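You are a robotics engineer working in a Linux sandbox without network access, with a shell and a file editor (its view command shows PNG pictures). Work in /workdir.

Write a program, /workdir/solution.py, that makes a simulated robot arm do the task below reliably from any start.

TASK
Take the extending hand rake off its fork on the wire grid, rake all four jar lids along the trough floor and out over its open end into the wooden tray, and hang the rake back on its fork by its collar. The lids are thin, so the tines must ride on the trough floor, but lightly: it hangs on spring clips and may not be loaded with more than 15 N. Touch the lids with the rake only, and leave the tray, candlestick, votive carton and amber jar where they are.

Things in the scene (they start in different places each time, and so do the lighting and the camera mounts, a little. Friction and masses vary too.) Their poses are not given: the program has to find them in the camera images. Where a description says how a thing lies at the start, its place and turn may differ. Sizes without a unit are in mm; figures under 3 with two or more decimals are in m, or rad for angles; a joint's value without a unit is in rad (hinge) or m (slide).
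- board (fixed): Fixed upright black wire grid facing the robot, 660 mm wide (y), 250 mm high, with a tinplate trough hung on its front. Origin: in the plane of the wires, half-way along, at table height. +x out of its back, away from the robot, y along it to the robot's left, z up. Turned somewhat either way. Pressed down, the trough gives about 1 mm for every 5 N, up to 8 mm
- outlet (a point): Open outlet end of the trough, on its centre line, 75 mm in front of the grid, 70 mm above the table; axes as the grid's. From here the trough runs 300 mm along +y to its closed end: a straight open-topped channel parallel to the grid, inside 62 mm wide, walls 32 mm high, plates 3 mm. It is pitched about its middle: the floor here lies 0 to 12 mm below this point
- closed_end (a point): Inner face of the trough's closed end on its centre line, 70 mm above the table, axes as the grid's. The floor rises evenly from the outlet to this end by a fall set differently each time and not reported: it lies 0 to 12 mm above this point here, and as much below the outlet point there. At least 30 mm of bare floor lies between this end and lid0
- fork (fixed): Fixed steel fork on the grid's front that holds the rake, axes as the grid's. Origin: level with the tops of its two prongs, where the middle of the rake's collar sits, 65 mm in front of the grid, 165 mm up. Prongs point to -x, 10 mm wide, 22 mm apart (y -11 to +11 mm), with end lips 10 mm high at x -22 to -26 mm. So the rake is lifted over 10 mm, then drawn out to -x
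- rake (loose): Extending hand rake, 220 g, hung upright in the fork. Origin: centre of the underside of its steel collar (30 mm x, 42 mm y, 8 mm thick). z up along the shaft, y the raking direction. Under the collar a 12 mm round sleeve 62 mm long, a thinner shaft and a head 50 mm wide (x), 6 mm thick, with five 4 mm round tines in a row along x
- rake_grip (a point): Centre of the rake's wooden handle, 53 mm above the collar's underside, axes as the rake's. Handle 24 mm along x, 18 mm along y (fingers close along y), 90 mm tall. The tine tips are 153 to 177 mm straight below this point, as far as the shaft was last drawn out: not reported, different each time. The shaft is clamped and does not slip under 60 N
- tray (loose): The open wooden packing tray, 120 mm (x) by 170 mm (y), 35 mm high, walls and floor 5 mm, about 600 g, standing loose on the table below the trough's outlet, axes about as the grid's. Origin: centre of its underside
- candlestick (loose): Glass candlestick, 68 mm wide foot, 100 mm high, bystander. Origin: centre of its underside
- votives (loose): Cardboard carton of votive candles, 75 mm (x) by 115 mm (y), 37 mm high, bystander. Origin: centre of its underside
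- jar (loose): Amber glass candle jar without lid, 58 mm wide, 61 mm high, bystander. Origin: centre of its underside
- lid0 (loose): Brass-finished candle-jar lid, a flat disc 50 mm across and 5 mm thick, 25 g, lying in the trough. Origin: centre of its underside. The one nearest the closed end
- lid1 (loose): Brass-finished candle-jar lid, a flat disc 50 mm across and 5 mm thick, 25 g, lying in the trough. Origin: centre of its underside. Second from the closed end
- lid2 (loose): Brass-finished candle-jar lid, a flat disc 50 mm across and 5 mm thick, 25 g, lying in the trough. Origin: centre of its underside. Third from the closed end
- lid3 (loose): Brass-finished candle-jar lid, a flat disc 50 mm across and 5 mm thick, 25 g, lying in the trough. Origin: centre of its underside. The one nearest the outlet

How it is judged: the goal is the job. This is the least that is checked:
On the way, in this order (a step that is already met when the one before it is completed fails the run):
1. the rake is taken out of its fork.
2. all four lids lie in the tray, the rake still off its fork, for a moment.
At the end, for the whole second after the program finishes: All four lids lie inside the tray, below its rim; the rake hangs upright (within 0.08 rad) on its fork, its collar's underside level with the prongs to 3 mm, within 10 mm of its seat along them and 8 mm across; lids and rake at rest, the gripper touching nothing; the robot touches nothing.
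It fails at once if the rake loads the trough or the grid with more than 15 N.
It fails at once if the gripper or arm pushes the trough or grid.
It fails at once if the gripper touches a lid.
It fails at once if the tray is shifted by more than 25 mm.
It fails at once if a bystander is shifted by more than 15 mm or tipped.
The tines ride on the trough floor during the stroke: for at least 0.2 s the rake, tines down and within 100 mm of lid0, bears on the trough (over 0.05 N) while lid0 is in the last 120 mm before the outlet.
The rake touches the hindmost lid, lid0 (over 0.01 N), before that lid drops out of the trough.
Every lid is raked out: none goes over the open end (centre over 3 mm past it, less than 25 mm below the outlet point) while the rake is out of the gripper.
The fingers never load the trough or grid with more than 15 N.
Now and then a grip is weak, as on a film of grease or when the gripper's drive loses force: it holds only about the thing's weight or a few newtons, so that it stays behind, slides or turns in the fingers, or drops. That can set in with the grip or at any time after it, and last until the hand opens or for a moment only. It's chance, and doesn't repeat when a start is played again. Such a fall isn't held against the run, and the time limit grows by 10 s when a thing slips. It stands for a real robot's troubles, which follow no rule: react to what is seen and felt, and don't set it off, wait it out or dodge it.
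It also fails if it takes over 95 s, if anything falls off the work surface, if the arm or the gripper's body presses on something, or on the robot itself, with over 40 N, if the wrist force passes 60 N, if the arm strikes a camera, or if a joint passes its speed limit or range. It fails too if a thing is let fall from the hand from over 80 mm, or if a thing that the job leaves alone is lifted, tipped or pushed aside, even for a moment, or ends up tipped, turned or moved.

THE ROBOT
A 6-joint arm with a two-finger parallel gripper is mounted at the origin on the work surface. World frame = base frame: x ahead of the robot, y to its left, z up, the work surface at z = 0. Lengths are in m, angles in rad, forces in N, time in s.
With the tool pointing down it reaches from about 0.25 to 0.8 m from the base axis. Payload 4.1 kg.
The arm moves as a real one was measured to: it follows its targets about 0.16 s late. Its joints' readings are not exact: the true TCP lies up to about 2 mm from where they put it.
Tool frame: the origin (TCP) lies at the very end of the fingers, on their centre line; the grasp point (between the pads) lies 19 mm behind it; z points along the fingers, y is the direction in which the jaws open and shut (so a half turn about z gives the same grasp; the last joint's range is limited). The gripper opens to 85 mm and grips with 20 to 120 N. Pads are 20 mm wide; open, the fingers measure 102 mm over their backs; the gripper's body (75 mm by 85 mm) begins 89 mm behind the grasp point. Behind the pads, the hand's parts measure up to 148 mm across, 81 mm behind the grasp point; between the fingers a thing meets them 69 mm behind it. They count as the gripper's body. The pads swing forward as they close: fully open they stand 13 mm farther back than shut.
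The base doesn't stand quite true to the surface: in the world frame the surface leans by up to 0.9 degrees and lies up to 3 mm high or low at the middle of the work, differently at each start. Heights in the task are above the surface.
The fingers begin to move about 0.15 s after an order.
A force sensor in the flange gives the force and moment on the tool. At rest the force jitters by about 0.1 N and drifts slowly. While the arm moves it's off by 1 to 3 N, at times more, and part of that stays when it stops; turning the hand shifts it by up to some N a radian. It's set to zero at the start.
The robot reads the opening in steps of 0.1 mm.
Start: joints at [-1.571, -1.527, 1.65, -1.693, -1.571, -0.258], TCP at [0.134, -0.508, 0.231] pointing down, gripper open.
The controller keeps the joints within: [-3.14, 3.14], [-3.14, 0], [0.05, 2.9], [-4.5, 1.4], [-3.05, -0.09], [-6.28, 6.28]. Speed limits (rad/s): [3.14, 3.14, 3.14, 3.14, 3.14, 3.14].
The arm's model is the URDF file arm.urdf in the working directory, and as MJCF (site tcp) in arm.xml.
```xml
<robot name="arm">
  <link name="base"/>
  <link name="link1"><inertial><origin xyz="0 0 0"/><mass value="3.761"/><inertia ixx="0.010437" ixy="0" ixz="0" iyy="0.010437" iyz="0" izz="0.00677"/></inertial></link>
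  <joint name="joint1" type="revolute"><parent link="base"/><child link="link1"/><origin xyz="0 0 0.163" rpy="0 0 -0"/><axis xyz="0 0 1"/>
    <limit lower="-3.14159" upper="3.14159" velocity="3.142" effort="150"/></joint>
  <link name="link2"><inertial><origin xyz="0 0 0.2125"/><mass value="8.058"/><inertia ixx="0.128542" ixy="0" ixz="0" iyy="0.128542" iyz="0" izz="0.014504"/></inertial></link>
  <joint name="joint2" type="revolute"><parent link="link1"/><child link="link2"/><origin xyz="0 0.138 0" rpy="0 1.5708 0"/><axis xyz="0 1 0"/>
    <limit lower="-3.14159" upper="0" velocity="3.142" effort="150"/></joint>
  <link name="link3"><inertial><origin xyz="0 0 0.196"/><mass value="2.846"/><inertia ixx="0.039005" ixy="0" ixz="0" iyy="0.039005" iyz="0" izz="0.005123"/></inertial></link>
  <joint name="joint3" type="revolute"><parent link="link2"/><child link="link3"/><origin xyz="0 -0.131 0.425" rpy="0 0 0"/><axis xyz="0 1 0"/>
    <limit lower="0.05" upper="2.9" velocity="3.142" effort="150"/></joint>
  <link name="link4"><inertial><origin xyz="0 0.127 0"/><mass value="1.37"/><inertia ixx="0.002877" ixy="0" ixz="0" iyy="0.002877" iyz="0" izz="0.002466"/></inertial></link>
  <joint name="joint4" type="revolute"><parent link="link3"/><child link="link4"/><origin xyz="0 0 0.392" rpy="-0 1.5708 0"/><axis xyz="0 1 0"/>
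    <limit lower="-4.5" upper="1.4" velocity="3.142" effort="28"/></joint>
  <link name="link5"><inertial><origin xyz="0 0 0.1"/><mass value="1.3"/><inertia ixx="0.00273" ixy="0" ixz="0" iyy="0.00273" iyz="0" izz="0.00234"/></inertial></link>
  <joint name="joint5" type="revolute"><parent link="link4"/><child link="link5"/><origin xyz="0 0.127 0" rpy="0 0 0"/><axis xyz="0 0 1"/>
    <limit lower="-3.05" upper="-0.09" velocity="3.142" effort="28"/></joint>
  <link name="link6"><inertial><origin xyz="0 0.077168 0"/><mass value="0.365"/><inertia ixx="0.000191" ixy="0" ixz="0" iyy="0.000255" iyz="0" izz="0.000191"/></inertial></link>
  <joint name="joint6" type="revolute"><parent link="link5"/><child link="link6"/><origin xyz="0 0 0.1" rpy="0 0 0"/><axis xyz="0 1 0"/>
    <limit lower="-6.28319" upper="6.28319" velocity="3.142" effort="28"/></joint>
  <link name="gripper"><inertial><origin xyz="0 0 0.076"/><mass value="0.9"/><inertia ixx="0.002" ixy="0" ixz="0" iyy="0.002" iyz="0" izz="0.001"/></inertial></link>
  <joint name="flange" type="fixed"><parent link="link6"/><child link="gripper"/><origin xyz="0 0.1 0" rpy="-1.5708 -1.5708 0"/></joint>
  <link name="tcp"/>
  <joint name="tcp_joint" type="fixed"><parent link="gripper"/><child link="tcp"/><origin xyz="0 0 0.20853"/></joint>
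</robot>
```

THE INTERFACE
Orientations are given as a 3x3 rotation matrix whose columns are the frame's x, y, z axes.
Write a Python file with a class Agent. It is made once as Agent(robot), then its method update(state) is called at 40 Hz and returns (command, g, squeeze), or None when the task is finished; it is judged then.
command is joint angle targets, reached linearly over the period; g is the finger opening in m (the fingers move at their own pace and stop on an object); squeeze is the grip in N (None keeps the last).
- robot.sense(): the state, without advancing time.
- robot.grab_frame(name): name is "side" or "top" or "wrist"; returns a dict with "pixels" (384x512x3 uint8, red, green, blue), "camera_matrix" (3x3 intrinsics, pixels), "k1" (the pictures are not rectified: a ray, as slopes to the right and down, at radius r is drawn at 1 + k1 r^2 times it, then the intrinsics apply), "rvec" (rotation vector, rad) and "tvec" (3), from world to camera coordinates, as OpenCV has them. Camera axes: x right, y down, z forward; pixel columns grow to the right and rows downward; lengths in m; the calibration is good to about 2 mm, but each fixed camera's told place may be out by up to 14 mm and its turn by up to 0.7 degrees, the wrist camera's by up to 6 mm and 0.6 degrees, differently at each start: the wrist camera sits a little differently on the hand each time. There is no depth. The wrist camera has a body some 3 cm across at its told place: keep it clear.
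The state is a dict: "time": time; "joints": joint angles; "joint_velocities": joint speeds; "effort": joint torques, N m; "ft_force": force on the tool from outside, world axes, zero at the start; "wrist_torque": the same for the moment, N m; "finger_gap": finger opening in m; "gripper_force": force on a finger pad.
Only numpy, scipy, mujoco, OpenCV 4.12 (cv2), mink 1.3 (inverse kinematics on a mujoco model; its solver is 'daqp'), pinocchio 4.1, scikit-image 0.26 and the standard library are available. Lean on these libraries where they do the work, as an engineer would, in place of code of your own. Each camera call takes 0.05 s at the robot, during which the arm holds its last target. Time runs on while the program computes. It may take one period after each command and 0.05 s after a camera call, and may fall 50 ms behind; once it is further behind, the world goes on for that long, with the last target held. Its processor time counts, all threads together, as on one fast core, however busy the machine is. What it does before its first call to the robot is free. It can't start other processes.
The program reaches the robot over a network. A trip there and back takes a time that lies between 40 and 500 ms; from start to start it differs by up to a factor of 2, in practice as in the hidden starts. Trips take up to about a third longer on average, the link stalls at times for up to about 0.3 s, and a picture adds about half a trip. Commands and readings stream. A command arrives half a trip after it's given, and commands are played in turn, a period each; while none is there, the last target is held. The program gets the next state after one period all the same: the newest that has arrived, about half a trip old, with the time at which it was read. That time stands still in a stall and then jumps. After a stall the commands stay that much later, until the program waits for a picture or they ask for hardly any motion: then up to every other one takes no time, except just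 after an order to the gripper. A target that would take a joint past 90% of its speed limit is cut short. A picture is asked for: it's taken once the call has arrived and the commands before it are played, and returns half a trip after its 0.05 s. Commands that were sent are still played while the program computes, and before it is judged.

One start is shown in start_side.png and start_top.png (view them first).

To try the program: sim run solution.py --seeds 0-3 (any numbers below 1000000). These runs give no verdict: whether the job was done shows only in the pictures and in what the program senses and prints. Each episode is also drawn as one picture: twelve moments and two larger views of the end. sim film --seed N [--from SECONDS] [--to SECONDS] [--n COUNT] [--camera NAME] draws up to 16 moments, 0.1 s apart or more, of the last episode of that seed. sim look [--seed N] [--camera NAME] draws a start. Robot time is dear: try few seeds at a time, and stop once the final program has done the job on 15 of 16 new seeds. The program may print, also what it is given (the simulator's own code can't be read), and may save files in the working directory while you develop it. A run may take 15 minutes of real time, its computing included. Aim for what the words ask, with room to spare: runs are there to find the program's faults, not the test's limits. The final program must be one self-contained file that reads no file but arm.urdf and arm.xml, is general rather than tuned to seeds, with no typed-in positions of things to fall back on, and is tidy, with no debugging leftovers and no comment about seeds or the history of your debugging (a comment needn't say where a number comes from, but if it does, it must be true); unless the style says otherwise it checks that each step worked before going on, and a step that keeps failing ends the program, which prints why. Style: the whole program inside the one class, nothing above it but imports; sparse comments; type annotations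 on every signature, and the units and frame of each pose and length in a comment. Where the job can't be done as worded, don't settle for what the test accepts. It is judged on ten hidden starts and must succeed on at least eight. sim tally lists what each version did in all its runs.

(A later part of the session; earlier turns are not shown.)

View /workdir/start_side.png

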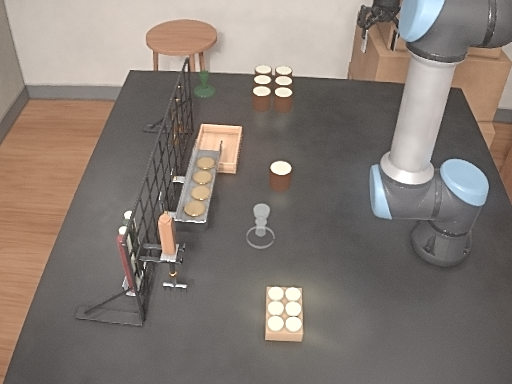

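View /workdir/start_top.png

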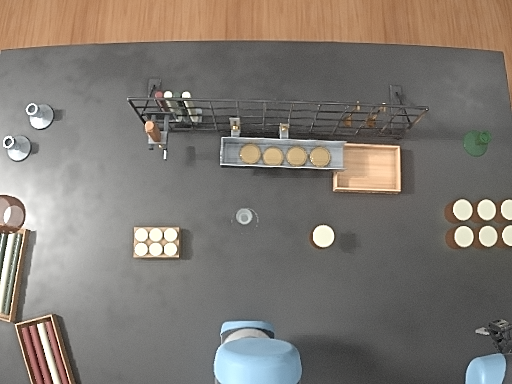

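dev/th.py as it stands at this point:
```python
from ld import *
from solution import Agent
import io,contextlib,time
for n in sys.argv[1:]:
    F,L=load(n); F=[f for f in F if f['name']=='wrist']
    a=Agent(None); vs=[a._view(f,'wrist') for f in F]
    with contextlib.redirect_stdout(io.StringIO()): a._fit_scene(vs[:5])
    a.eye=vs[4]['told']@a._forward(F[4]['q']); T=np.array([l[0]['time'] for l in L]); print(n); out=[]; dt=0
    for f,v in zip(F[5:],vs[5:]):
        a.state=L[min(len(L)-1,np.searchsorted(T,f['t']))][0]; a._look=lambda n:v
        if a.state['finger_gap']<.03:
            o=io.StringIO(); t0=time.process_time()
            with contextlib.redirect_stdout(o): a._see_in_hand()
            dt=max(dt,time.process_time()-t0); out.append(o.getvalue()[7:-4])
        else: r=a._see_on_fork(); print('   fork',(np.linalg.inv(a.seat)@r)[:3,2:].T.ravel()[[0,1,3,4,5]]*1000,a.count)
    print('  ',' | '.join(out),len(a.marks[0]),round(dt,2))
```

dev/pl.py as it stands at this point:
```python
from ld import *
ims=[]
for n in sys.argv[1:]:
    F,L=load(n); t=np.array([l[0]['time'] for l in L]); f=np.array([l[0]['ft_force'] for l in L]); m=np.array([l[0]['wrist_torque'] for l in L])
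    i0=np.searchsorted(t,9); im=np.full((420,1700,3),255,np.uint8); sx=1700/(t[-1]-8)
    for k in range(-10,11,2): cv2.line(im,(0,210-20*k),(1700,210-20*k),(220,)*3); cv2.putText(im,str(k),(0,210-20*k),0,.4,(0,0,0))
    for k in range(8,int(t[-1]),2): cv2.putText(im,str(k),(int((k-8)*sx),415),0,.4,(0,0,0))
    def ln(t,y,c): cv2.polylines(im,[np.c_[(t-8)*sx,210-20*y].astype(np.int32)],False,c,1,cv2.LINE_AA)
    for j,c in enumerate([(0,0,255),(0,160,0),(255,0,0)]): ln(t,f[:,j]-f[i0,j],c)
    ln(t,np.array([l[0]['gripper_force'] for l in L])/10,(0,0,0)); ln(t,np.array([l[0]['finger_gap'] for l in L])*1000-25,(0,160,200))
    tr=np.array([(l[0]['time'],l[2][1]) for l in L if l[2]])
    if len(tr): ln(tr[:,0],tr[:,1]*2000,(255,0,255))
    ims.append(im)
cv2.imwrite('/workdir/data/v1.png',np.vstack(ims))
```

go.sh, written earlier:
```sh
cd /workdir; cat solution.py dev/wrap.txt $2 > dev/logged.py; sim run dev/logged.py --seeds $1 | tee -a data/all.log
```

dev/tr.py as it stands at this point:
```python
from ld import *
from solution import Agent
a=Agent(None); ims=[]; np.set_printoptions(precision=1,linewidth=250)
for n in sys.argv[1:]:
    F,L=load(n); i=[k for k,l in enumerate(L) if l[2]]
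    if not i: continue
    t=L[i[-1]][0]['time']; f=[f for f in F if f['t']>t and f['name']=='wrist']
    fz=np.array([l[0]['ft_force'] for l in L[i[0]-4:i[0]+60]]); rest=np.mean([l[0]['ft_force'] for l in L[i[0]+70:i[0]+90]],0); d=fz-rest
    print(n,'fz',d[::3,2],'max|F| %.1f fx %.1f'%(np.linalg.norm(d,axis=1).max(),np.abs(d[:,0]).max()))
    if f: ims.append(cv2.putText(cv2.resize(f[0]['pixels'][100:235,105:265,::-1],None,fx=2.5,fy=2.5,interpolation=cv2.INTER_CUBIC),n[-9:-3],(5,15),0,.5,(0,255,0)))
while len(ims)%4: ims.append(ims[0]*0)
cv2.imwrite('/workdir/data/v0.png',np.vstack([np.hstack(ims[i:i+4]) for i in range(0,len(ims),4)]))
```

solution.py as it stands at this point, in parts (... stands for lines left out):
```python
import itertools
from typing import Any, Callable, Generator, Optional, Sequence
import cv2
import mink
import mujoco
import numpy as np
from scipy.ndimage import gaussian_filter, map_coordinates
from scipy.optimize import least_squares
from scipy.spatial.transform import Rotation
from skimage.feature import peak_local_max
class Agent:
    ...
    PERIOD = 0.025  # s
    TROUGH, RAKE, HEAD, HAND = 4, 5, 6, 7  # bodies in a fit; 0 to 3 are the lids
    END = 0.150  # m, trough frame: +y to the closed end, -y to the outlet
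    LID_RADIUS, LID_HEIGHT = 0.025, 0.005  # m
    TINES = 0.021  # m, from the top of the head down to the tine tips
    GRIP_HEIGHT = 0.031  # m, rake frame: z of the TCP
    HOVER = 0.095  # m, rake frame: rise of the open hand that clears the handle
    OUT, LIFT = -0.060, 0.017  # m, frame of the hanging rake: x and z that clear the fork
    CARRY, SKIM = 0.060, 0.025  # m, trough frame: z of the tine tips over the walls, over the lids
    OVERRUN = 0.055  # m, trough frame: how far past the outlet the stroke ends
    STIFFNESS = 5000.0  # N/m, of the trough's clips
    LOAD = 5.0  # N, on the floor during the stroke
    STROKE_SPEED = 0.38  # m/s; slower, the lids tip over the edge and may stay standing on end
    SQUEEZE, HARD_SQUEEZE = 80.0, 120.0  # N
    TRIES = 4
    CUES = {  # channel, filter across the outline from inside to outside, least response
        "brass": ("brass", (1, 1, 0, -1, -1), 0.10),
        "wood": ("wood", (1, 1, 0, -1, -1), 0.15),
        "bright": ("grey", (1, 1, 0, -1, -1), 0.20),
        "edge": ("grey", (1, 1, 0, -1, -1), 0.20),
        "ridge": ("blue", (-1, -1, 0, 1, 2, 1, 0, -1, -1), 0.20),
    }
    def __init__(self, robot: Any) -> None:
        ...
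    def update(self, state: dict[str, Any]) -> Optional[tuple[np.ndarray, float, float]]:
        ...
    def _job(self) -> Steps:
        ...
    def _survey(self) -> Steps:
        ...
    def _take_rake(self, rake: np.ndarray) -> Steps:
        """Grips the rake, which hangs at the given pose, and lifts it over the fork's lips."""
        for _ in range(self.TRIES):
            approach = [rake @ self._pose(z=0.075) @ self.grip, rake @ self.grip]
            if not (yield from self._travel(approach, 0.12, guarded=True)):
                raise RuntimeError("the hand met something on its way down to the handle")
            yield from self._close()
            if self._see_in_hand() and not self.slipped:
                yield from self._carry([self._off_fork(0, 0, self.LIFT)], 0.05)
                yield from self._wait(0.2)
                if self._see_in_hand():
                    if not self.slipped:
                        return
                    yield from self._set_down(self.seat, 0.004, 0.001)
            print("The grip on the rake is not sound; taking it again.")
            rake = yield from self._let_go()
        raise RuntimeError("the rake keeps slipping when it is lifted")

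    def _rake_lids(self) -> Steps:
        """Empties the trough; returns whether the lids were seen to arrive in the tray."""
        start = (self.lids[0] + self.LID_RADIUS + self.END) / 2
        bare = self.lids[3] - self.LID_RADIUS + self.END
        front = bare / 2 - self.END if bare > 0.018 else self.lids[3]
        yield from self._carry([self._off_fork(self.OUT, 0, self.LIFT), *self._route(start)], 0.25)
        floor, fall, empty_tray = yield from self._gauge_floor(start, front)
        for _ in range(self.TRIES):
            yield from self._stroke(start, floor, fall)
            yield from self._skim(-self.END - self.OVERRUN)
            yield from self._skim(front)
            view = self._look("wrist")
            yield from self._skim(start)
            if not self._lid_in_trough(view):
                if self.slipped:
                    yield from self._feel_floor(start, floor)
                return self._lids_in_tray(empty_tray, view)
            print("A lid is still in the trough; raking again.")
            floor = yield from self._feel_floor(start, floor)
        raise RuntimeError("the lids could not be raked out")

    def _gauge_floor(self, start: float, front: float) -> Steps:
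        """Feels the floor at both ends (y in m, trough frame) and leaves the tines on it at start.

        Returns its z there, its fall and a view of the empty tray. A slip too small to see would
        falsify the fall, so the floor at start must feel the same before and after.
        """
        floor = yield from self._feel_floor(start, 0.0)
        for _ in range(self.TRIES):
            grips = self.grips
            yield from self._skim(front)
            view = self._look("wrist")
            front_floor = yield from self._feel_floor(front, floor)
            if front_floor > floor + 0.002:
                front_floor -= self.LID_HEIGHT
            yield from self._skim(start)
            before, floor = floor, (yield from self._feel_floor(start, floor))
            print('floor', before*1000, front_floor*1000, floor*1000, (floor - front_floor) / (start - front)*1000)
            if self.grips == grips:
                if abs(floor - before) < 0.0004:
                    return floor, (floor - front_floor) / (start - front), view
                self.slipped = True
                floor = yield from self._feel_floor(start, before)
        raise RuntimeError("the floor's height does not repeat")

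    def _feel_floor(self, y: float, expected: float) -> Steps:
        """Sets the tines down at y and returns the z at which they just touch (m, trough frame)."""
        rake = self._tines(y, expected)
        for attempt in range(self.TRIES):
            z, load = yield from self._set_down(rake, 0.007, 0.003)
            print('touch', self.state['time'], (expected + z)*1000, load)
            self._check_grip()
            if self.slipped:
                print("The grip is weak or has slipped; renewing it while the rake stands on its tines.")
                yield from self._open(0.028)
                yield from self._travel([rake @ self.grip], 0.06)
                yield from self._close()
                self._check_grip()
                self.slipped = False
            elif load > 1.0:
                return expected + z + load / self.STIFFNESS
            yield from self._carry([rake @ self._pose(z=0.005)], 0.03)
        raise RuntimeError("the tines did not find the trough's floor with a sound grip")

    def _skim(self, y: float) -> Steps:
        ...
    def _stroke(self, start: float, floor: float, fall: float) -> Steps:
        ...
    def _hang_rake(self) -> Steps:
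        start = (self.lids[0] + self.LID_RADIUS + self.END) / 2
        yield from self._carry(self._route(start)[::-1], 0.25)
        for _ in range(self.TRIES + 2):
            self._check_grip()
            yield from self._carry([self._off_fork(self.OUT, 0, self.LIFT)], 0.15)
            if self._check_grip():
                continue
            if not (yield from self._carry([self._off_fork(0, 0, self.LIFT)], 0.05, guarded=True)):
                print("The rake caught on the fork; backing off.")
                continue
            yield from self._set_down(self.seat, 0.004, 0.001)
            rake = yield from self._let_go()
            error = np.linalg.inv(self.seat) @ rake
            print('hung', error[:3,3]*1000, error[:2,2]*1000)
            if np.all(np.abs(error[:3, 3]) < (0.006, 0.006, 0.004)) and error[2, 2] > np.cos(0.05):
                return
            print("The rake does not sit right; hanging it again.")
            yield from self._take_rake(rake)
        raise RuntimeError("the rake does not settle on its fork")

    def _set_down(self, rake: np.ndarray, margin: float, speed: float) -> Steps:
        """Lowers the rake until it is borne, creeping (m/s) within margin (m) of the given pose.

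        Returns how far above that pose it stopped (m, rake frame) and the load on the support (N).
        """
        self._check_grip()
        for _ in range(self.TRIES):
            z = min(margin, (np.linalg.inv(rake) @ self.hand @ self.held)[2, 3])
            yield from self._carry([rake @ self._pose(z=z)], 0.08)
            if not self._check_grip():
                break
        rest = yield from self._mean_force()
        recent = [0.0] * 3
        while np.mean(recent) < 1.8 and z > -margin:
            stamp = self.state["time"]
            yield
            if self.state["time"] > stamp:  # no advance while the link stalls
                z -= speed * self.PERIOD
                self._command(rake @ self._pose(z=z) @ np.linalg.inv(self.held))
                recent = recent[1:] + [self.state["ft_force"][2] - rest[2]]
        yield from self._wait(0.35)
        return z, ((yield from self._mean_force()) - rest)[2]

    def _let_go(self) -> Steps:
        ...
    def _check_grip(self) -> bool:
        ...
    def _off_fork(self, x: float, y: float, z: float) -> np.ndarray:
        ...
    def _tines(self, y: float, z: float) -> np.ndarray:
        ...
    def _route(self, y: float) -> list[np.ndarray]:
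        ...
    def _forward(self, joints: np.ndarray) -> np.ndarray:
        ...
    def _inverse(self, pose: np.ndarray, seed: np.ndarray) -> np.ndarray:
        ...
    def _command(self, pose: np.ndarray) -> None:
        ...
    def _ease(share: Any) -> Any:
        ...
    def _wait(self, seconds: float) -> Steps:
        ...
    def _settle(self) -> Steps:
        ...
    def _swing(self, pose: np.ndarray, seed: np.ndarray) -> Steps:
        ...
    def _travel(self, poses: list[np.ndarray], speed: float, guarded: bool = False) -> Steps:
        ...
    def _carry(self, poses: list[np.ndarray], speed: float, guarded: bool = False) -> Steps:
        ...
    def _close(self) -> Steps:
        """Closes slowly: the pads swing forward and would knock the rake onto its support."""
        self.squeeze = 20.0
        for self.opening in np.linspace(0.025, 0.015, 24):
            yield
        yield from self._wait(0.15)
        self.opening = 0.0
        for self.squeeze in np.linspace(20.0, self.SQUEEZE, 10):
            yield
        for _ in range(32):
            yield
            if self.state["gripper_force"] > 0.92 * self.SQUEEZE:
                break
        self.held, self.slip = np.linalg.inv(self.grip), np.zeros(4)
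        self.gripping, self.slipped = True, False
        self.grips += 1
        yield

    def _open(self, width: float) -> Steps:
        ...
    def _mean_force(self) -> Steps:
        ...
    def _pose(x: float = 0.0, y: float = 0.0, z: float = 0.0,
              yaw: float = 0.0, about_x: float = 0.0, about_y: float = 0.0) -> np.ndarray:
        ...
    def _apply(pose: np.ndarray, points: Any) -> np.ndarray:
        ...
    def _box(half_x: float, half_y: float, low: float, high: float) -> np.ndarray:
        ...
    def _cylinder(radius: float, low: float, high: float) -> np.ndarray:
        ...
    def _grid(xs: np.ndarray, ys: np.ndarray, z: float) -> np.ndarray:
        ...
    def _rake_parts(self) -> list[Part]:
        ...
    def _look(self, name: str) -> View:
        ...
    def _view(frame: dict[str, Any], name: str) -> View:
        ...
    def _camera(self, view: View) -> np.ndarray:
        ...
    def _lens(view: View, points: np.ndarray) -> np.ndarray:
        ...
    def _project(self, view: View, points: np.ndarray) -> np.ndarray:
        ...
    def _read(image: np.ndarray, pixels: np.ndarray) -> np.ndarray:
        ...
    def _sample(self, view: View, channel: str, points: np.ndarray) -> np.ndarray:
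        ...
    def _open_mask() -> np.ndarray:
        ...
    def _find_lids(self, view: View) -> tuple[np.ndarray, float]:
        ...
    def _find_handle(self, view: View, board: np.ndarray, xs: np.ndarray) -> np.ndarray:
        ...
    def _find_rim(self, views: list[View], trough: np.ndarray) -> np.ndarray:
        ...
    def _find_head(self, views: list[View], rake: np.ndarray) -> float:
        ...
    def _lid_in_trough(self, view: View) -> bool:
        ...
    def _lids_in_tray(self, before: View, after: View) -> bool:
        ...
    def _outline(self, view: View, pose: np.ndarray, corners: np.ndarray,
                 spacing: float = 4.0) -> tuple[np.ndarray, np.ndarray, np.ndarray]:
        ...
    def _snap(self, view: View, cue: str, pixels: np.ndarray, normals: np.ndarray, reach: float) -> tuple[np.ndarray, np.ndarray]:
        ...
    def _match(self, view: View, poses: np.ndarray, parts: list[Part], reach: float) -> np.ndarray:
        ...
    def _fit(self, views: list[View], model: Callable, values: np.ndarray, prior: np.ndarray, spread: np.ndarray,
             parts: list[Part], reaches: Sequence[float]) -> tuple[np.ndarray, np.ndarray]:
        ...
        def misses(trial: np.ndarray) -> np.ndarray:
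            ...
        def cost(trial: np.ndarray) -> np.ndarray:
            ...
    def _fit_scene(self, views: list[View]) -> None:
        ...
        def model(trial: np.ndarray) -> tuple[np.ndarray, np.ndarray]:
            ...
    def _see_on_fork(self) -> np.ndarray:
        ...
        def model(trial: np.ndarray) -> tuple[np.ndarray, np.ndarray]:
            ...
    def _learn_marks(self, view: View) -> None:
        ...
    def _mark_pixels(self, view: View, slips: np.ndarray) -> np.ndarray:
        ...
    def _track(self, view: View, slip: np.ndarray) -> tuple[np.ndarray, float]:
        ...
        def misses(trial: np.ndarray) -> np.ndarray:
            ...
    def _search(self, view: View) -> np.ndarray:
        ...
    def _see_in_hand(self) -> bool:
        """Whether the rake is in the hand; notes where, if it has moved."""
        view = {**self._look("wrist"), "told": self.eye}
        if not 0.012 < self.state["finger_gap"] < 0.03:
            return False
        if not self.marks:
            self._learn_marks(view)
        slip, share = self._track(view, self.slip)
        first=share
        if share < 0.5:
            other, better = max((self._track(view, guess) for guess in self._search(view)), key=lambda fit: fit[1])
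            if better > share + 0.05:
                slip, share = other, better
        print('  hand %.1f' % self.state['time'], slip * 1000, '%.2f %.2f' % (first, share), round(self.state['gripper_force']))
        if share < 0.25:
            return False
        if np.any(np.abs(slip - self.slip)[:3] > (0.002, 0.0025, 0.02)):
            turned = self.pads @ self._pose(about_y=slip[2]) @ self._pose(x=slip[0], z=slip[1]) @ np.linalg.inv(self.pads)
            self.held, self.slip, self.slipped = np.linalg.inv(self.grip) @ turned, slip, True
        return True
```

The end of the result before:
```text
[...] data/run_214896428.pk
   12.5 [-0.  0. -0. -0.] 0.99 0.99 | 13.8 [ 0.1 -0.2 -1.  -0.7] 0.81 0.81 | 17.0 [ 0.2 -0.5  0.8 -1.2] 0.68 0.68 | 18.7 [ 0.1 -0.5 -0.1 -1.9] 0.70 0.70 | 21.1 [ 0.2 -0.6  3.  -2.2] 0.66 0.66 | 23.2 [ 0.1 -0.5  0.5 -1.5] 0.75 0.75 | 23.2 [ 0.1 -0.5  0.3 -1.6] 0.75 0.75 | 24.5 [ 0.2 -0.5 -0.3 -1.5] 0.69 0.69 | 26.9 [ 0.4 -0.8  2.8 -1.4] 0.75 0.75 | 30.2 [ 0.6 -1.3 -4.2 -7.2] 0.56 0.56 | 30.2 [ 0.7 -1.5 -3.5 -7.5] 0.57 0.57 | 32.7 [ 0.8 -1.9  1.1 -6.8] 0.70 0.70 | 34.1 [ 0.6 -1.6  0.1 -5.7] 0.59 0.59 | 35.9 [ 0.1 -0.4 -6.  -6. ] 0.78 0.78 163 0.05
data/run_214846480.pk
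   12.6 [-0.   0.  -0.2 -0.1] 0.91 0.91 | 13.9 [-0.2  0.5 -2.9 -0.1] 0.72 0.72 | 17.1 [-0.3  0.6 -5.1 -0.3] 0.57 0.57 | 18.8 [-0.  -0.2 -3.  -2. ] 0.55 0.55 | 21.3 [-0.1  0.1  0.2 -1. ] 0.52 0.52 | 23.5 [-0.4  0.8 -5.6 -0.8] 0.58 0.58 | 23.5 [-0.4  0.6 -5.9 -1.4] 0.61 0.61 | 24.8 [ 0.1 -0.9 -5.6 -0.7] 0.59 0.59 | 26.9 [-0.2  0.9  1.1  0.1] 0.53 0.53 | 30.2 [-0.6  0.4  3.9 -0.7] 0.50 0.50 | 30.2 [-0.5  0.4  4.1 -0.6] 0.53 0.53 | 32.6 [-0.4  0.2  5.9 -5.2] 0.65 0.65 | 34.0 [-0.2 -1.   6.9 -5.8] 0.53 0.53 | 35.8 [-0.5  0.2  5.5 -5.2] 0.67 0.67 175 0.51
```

```bash
cd /workdir; python3 - <<'E'
s=open('solution.py').read()
def R(a,b):
    global s
    assert a in s,a
    s=s.replace(a,b)
R('''        first=share
        if share < 0.5:
            other, better = max((self._track(view, guess) for guess in self._search(view)), key=lambda fit: fit[1])
            if better > share + 0.05:
                slip, share = other, better
''','''        first=share
        guesses = [self.slip + (0, z, 0, 0) for z in (-0.008, -0.004, 0.004)]
        if share < 0.48:
            guesses.extend(self._search(view))
        other, better = max((self._track(view, guess) for guess in guesses), key=lambda fit: fit[1])
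        if better > share + 0.04:
            slip, share = other, better
''')
R('''            yield from self._close()
            if self._see_in_hand() and not self.slipped:''','''            if (yield from self._close()) and not self.slipped:''')
R('''                yield from self._close()
                self._check_grip()
                self.slipped = False
''','''                if not (yield from self._close()):
                    raise RuntimeError("the rake fell over in the trough")
''')
R('''        self.gripping, self.slipped = True, False
        self.grips += 1
        yield
''','''        holding = self._see_in_hand()
        self.gripping, self.slipped = True, False
        self.grips += 1
        yield
        return holding
''')
R('''        """Closes slowly: the pads swing forward and would knock the rake onto its support."""''','''        """Closes slowly, as the pads swing forward and push the rake down; returns whether it is held."""''')
R("floor = yield from self._feel_floor(start, 0.0)","floor = yield from self._feel_floor(start, 0.001, 0.007)")
R("self._feel_floor(front, floor)","self._feel_floor(front, floor, 0.005)")
R("def _feel_floor(self, y: float, expected: float)","def _feel_floor(self, y: float, expected: float, margin: float = 0.004)")
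R("for attempt in range(self.TRIES):\n            z, load = yield from self._set_down(rake, 0.007, 0.003)","for _ in range(self.TRIES):\n            z, load = yield from self._set_down(rake, margin, 0.003)")
R("            yield from self._carry([rake @ self._pose(z=0.005)], 0.03)\n","            yield from self._carry([rake @ self._pose(z=margin + 0.001)], 0.03)\n")
R('''        self._check_grip()
        for _ in range(self.TRIES):
            z = min(margin, (''','''        self._check_grip()
        for _ in range(self.TRIES):
            z = min(margin + 0.003 * self.slipped, (''')
R("z > -margin:","z > -margin - 0.005:")
R('''            yield from self._set_down(self.seat, 0.004, 0.001)
            rake = yield from self._let_go()
            error''','''            if self.state["finger_gap"] > 0.012:
                yield from self._set_down(self.seat, 0.004, 0.001)
            rake = yield from self._let_go()
            error''')
open('solution.py','w').write(s)
E
python3 dev/th.py data/run_215293717.pk data/run_215293593.pk $(grep -o "data/run.*pk" data/all.log | head -17 | tail -15)| grep -v fork | python3 -c "
import sys,re,numpy as np
for k,l in enumerate(sys.stdin):
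    if k<4 or l.startswith('data'): print(l.strip()[:900]); continue
    v=np.array([list(map(float,m.split())) for m in re.findall(r'\[(.*?)\]',l)]); print('   ',np.abs(v).max(0),min(map(float,re.findall(r'\] (\S+)',l))))
"
```

```bash
cd /workdir; cat > dev/flt.sh <<'E'
grep -v -E "hand [0-9.]+ \[ *-?[01]\.[0-9]? +-?[01]\.[0-9]? +-?1?[0-9]\.[0-9]? +\S+ *\] 0\.[4-9]. 0\.[4-9]. (7|8)[0-9]$|drawn|printed|scene"
E
bash dev/go.sh 13-14,16-21 | bash dev/flt.sh
```

```text
data/run_215293717.pk
12.4 [-0.   0.  -0.1  0. ] 0.94 0.94 | 13.3 [-0.2  0.6 -2.2 -0.6] 0.79 0.7 | 14.0 [-0.4 -0.5 -2.8 -0.2] 0.75 0.7 | 14.8 [ 0.1 -5.  -1.3  0.1] 0.65 0.7 | 15.4 [-2.8 -3.   0.3  0.6] 0.60 0.6 | 16.3 [-0.1  8.3 -1.4 -0.5] 0.33 0.6 | 17.3 [  0.3  -0.4 -40.4  -0.2] 0.43 0.6 | 18.4 [-0.1 -4.3 97.9  0.2] 0.27 0.7 | 19.6 [   0.4  -16.2 -200.4    1.2] 0.20 0.5 | 20.7 [  0.4 -20.3   0.3   0.5] 0.15 0.7 | 21.8 [  2.1 -34.9  50.4  -0.4] 0.26 0.7 | 23.0 [  2.5 -45.9  36.3   0.5] 0.33 0.6 154 0.47
data/run_215293593.pk
12.2 [-0.   0.   0.1 -0.1] 0.94 0.94 | 13.1 [-0.   0.5 -1.9  6.1] 0.64 0.6 | 13.8 [-0.3 -1.  -3.2  6.4] 0.62 0.6 | 14.6 [-0.2 -4.3 -2.3  5.2] 0.55 0.6 | 15.3 [-3.  -2.5 -2.7  5.8] 0.65 0.6 | 16.3 [ 0.   8.3 -0.4  5.2] 0.19 0.5 | 17.3 [ -0.1   0.4 -41.9   5.8] 0.39 0.6 | 18.4 [-0.1 -4.3 97.8  4.3] 0.22 0.6 | 19.7 [  -0.2  -15.4 -205.4    4.4] 0.11 0.4 | 20.9 [  0.5 -21.2   0.7   3.5] 0.13 0.7 | 21.9 [  2.  -35.1  49.    3. ] 0.29 0.6 | 23.0 [  0.7 -52.9   2.6   3.4] 0.20 0.5 188 0.56
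data/run_214718553.pk
    [0.5 1.4 9.2 6. ] 0.6
data/run_214718449.pk
    [0.8 1.2 7.2 6.5] 0.51
data/run_214718386.pk
    [0.7 0.7 7.  6.4] 0.54
data/run_214846607.pk
    [ 0.8  3.9  9.4 12. ] 0.51
data/run_214846480.pk
    [0.6 1.  6.9 5.8] 0.5
data/run_214846650.pk
    [0.6 1.2 8.1 3.5] 0.5
data/run_214846528.pk
    [0.4 0.9 3.7 3.5] 0.6
data/run_214890533.pk
    [ 0.4  1.1 10.6  7.3] 0.49
data/run_214892085.pk
    [0.4 0.8 8.6 9.9] 0.62
data/run_214894886.pk
    [0.9 1.5 5.1 7. ] 0.71
data/run_214896428.pk
    [0.8 1.9 6.  7.5] 0.56
data/run_215198200.pk
    [0.4 0.7 4.  7.1] 0.7
data/run_215198326.pk
    [3.5 3.9 8.4 3.3] 0.35
data/run_215198189.pk
    [0.6 2.4 5.3 3.3] 0.52
data/run_215198224.pk
    [0.5 0.9 8.4 2.8] 0.6
```

```text
seed 13: ran (53.88 s, 0.5 s of it while the program computed)
  peaks (forces smoothed over 0.04 s; joint_speed as a share of its limit): {'wrist_N': 4.85, 'joint_speed': 0.61}
    data/run_215449527.pk
    touch 20.9417 0.7999999999999841 3.721672992172795
    touch 28.0583 -1.2556654015654611 4.321127238292501
    touch 33.7417 0.8193345984345438 3.9672619426489497
    floor 1.5443345984345431 -0.39143995390696107 1.6127869869643339 7.625978813073256
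    tray 13.141869284938455 0.0
    hung [-0.  -1.  -0.6] [ 4.4 -7.5]
    Done: the lids are in the tray and the rake hangs on its fork.
seed 14: ran (55.01 s, 0.51 s of it while the program computed)
  peaks (forces smoothed over 0.04 s; joint_speed as a share of its limit): {'wrist_N': 5.71, 'joint_speed': 0.61}
    data/run_215449485.pk
    touch 21.6 -0.8500000000000154 3.6646481602071335
    touch 28.4417 -2.4670703679585935 3.889806839817011
    touch 34.4167 -1.3670703679585878 4.489129459783802
    floor -0.11707036795858877 -1.6891089999951912 -0.46924447600182734 4.598263675848012
    tray 3.756565952786624 0.0
    hung [ 0.5 -1.7 -1.2] [-0.4 -1. ]
    Done: the lids are in the tray and the rake hangs on its fork.
seed 16: ran (56.91 s, 0.48 s of it while the program computed)
  peaks (forces smoothed over 0.04 s; joint_speed as a share of its limit): {'wrist_N': 4.91, 'joint_speed': 0.61}
    data/run_215449587.pk
    touch 22.0 0.27499999999998426 4.170589558685995
    touch 29.2333 -2.065882088262821 4.223123105154572
    touch 35.2667 0.08411791173718411 4.15111893381164
    floor 1.1091179117371832 -1.2212574672319063 0.9143416984995121 8.113968463044738
    tray 3.1576340709432036 0.0
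    hung [-0.4 -1.1  0.4] [-2.7 -3.4]
    Done: the lids are in the tray and the rake hangs on its fork.
seed 17: ran (56.28 s, 0.5 s of it while the program computed)
  peaks (forces smoothed over 0.04 s; joint_speed as a share of its limit): {'wrist_N': 5.51, 'joint_speed': 0.6}
    data/run_215449590.pk
    touch 22.0417 0.0499999999999843 4.424735069576659
    touch 28.9833 -1.1900529860846882 4.150540956363868
    touch 34.975 0.28494701391531685 4.228561453629544
    floor 0.9349470139153162 -0.3599447948119147 1.1306593046412254 5.651553443730013
    tray 2.4385083760767836 0.0
    hung [-1.2 -0.6 -0.1] [ 3.5 -0.9]
    Done: the lids are in the tray and the rake hangs on its fork.
seed 18: ran (55.23 s, 0.52 s of it while the program computed)
  peaks (forces smoothed over 0.04 s; joint_speed as a share of its limit): {'wrist_N': 4.99, 'joint_speed': 0.61}
    data/run_215503366.pk
    touch 22.1917 -0.4750000000000156 4.118834929339616
    touch 28.8333 -1.6262330141320969 3.396148876117656
    touch 34.5917 -0.22623301413209182 4.1828458311186125
    floor 0.3487669858679075 -0.9470032389085657 0.6103361520916307 5.871726597831646
    tray 2.733899950455341 0.0
    hung [-0.1 -1.6  0.2] [-2.4  1.6]
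    Done: the lids are in the tray and the rake hangs on its fork.
seed 19: ran (54.49 s, 0.48 s of it while the program computed)
  peaks (forces smoothed over 0.04 s; joint_speed as a share of its limit): {'wrist_N': 5.17, 'joint_speed': 0.6}
    data/run_215508450.pk
    touch 21.2417 0.6499999999999841 4.428225854070701
    touch 27.95 -0.5143548291858802 4.181200023662377
    touch 33.8083 0.6606451708141251 4.346890467699301
    floor 1.5356451708141243 0.32188517554659535 1.5300232643539853 4.526000037024666
    tray 2.2103438496602426 0.0
    hung [-0.1 -1.7  0. ] [-0.1  0.9]
    Done: the lids are in the tray and the rake hangs on its fork.
seed 20: ran (54.39 s, 0.47 s of it while the program computed)
  peaks (forces smoothed over 0.04 s; joint_speed as a share of its limit): {'wrist_N': 5.1, 'joint_speed': 0.6}
    data/run_215508938.pk
    touch 21.5417 -0.4750000000000156 3.925913233418914
    touch 27.9167 -0.9898173533162374 3.479768832006624
    touch 33.7 -0.4898173533162321 4.0424513256068995
    floor 0.31018264668376716 -0.2938635869149126 0.3186729118051478 2.3414221427974997
    tray 2.4690661251504276 0.0
    hung [-0.  -1.6  0.1] [-0.2  2.1]
    Done: the lids are in the tray and the rake hangs on its fork.
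seed 21: ran (54.43 s, 0.53 s of it while the program computed)
  peaks (forces smoothed over 0.04 s; joint_speed as a share of its limit): {'wrist_N': 4.95, 'joint_speed': 0.61}
    data/run_215511847.pk
    touch 21.3417 0.4249999999999842 3.912617671994497
    touch 27.9417 -0.6174764656011209 3.43965651545373
    touch 33.7917 0.4075235343988842 3.839037004105548
    floor 1.2075235343988835 0.07045483748962514 1.1753309352199939 4.176882605454413
    tray 2.4548058422493937 0.0
    hung [ 0.1 -1.2  0.5] [-3.1  1.8]
    Done: the lids are in the tray and the rake hangs on its fork.
8 run
```

```bash
cd /workdir; sed -i "s/f=\[f for f in F if f\['t'\]>t and f\['name'\]=='wrist'\]/f=[f for f in F if f['t']>t and f['name']=='wrist'][1:]/; s/\[100:235,105:265/[90:225,100:260/; s/L\[i\[0\]+70:i\[0\]+90\]/L[i[0]+75:i[0]+95]/" dev/tr.py; python3 dev/tr.py $(grep -o "data/run.*pk" data/all.log | tail -8) data/run_215198200.pk data/run_215198224.pk;  python3 dev/pl.py data/run_215449527.pk data/run_215508938.pk
```

View /workdir/data/v0.png

View /workdir/data/v1.png

```text
data/run_215449527.pk fz [ 5.1  5.4  5.4  5.6  5.1  4.9  5.2  4.3  3.2  3.4  5.1  5.2  4.8  5.8  5.9  5.5  0.8  0.8  1.  -0.5 -0.5  0.5] max|F| 7.6 fx 1.8
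data/run_215449485.pk fz [ 5.5  5.9  5.6  5.8  5.6  5.4  4.9  5.1  5.3  5.8  6.1  6.2  6.3  5.3  5.5  4.7  1.2  0.3  0.5 -0.7 -0.5 -0.6] max|F| 7.7 fx 1.5
data/run_215449587.pk fz [ 4.8  5.1  5.3  5.3  5.3  4.7  5.5  5.   4.4  3.5  4.6  4.5  4.2  5.   5.   3.5  4.5 -0.6 -0.5  0.2 -0.9 -0.8] max|F| 8.6 fx 1.4
data/run_215449590.pk fz [ 4.6  4.7  5.1  4.9  4.8  4.3  4.5  5.1  5.4  3.2  4.5  4.9  6.5  5.5  4.7  5.   6.  -1.3 -0.1 -1.  -1.2 -0.7] max|F| 7.7 fx 1.7
data/run_215503366.pk fz [ 4.8  4.9  5.   5.1  5.5  4.   4.7  3.8  3.1  4.8  4.5  5.2  5.9  5.8  6.6  6.5  5.9 -0.3  0.4 -1.1 -1.4 -0.3] max|F| 8.1 fx 2.2
data/run_215508450.pk fz [ 4.5  4.7  4.9  4.8  5.1  4.8  4.1  4.5  4.8  3.5  4.8  5.6  5.4  5.9  4.2  4.7  6.3  0.   0.4 -1.4 -1.2 -0.6] max|F| 7.3 fx 2.1
data/run_215508938.pk fz [ 4.8  5.1  5.1  5.3  5.1  5.1  6.1  5.6  4.8  5.6  5.9  5.1  6.2  7.   5.9  5.8  2.1  0.2  0.7 -0.3 -1.   0. ] max|F| 8.0 fx 1.7
data/run_215511847.pk fz [ 4.4  4.4  4.6  4.7  5.   4.3  5.2  4.6  5.   5.1  5.5  5.1  6.4  6.1  6.2  4.7  1.8  0.5  0.  -0.3 -1.6 -0.7] max|F| 7.8 fx 2.1
data/run_215198200.pk fz [ 4.1  4.2  4.4  4.4  4.4  4.   3.6  3.1  3.7  4.5  3.6  3.9  2.4  3.   5.8  4.1  4.6 -1.2 -1.1 -0.3 -1.9 -0.7] max|F| 6.8 fx 1.7
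data/run_215198224.pk fz [ 4.7  4.5  4.7  5.   4.4  4.1  4.3  3.9  3.9  3.1  4.4  5.1  4.5  4.2  4.   4.5  6.3 -0.3  0.  -0.8 -1.2 -0.6] max|F| 7.0 fx 1.5
```

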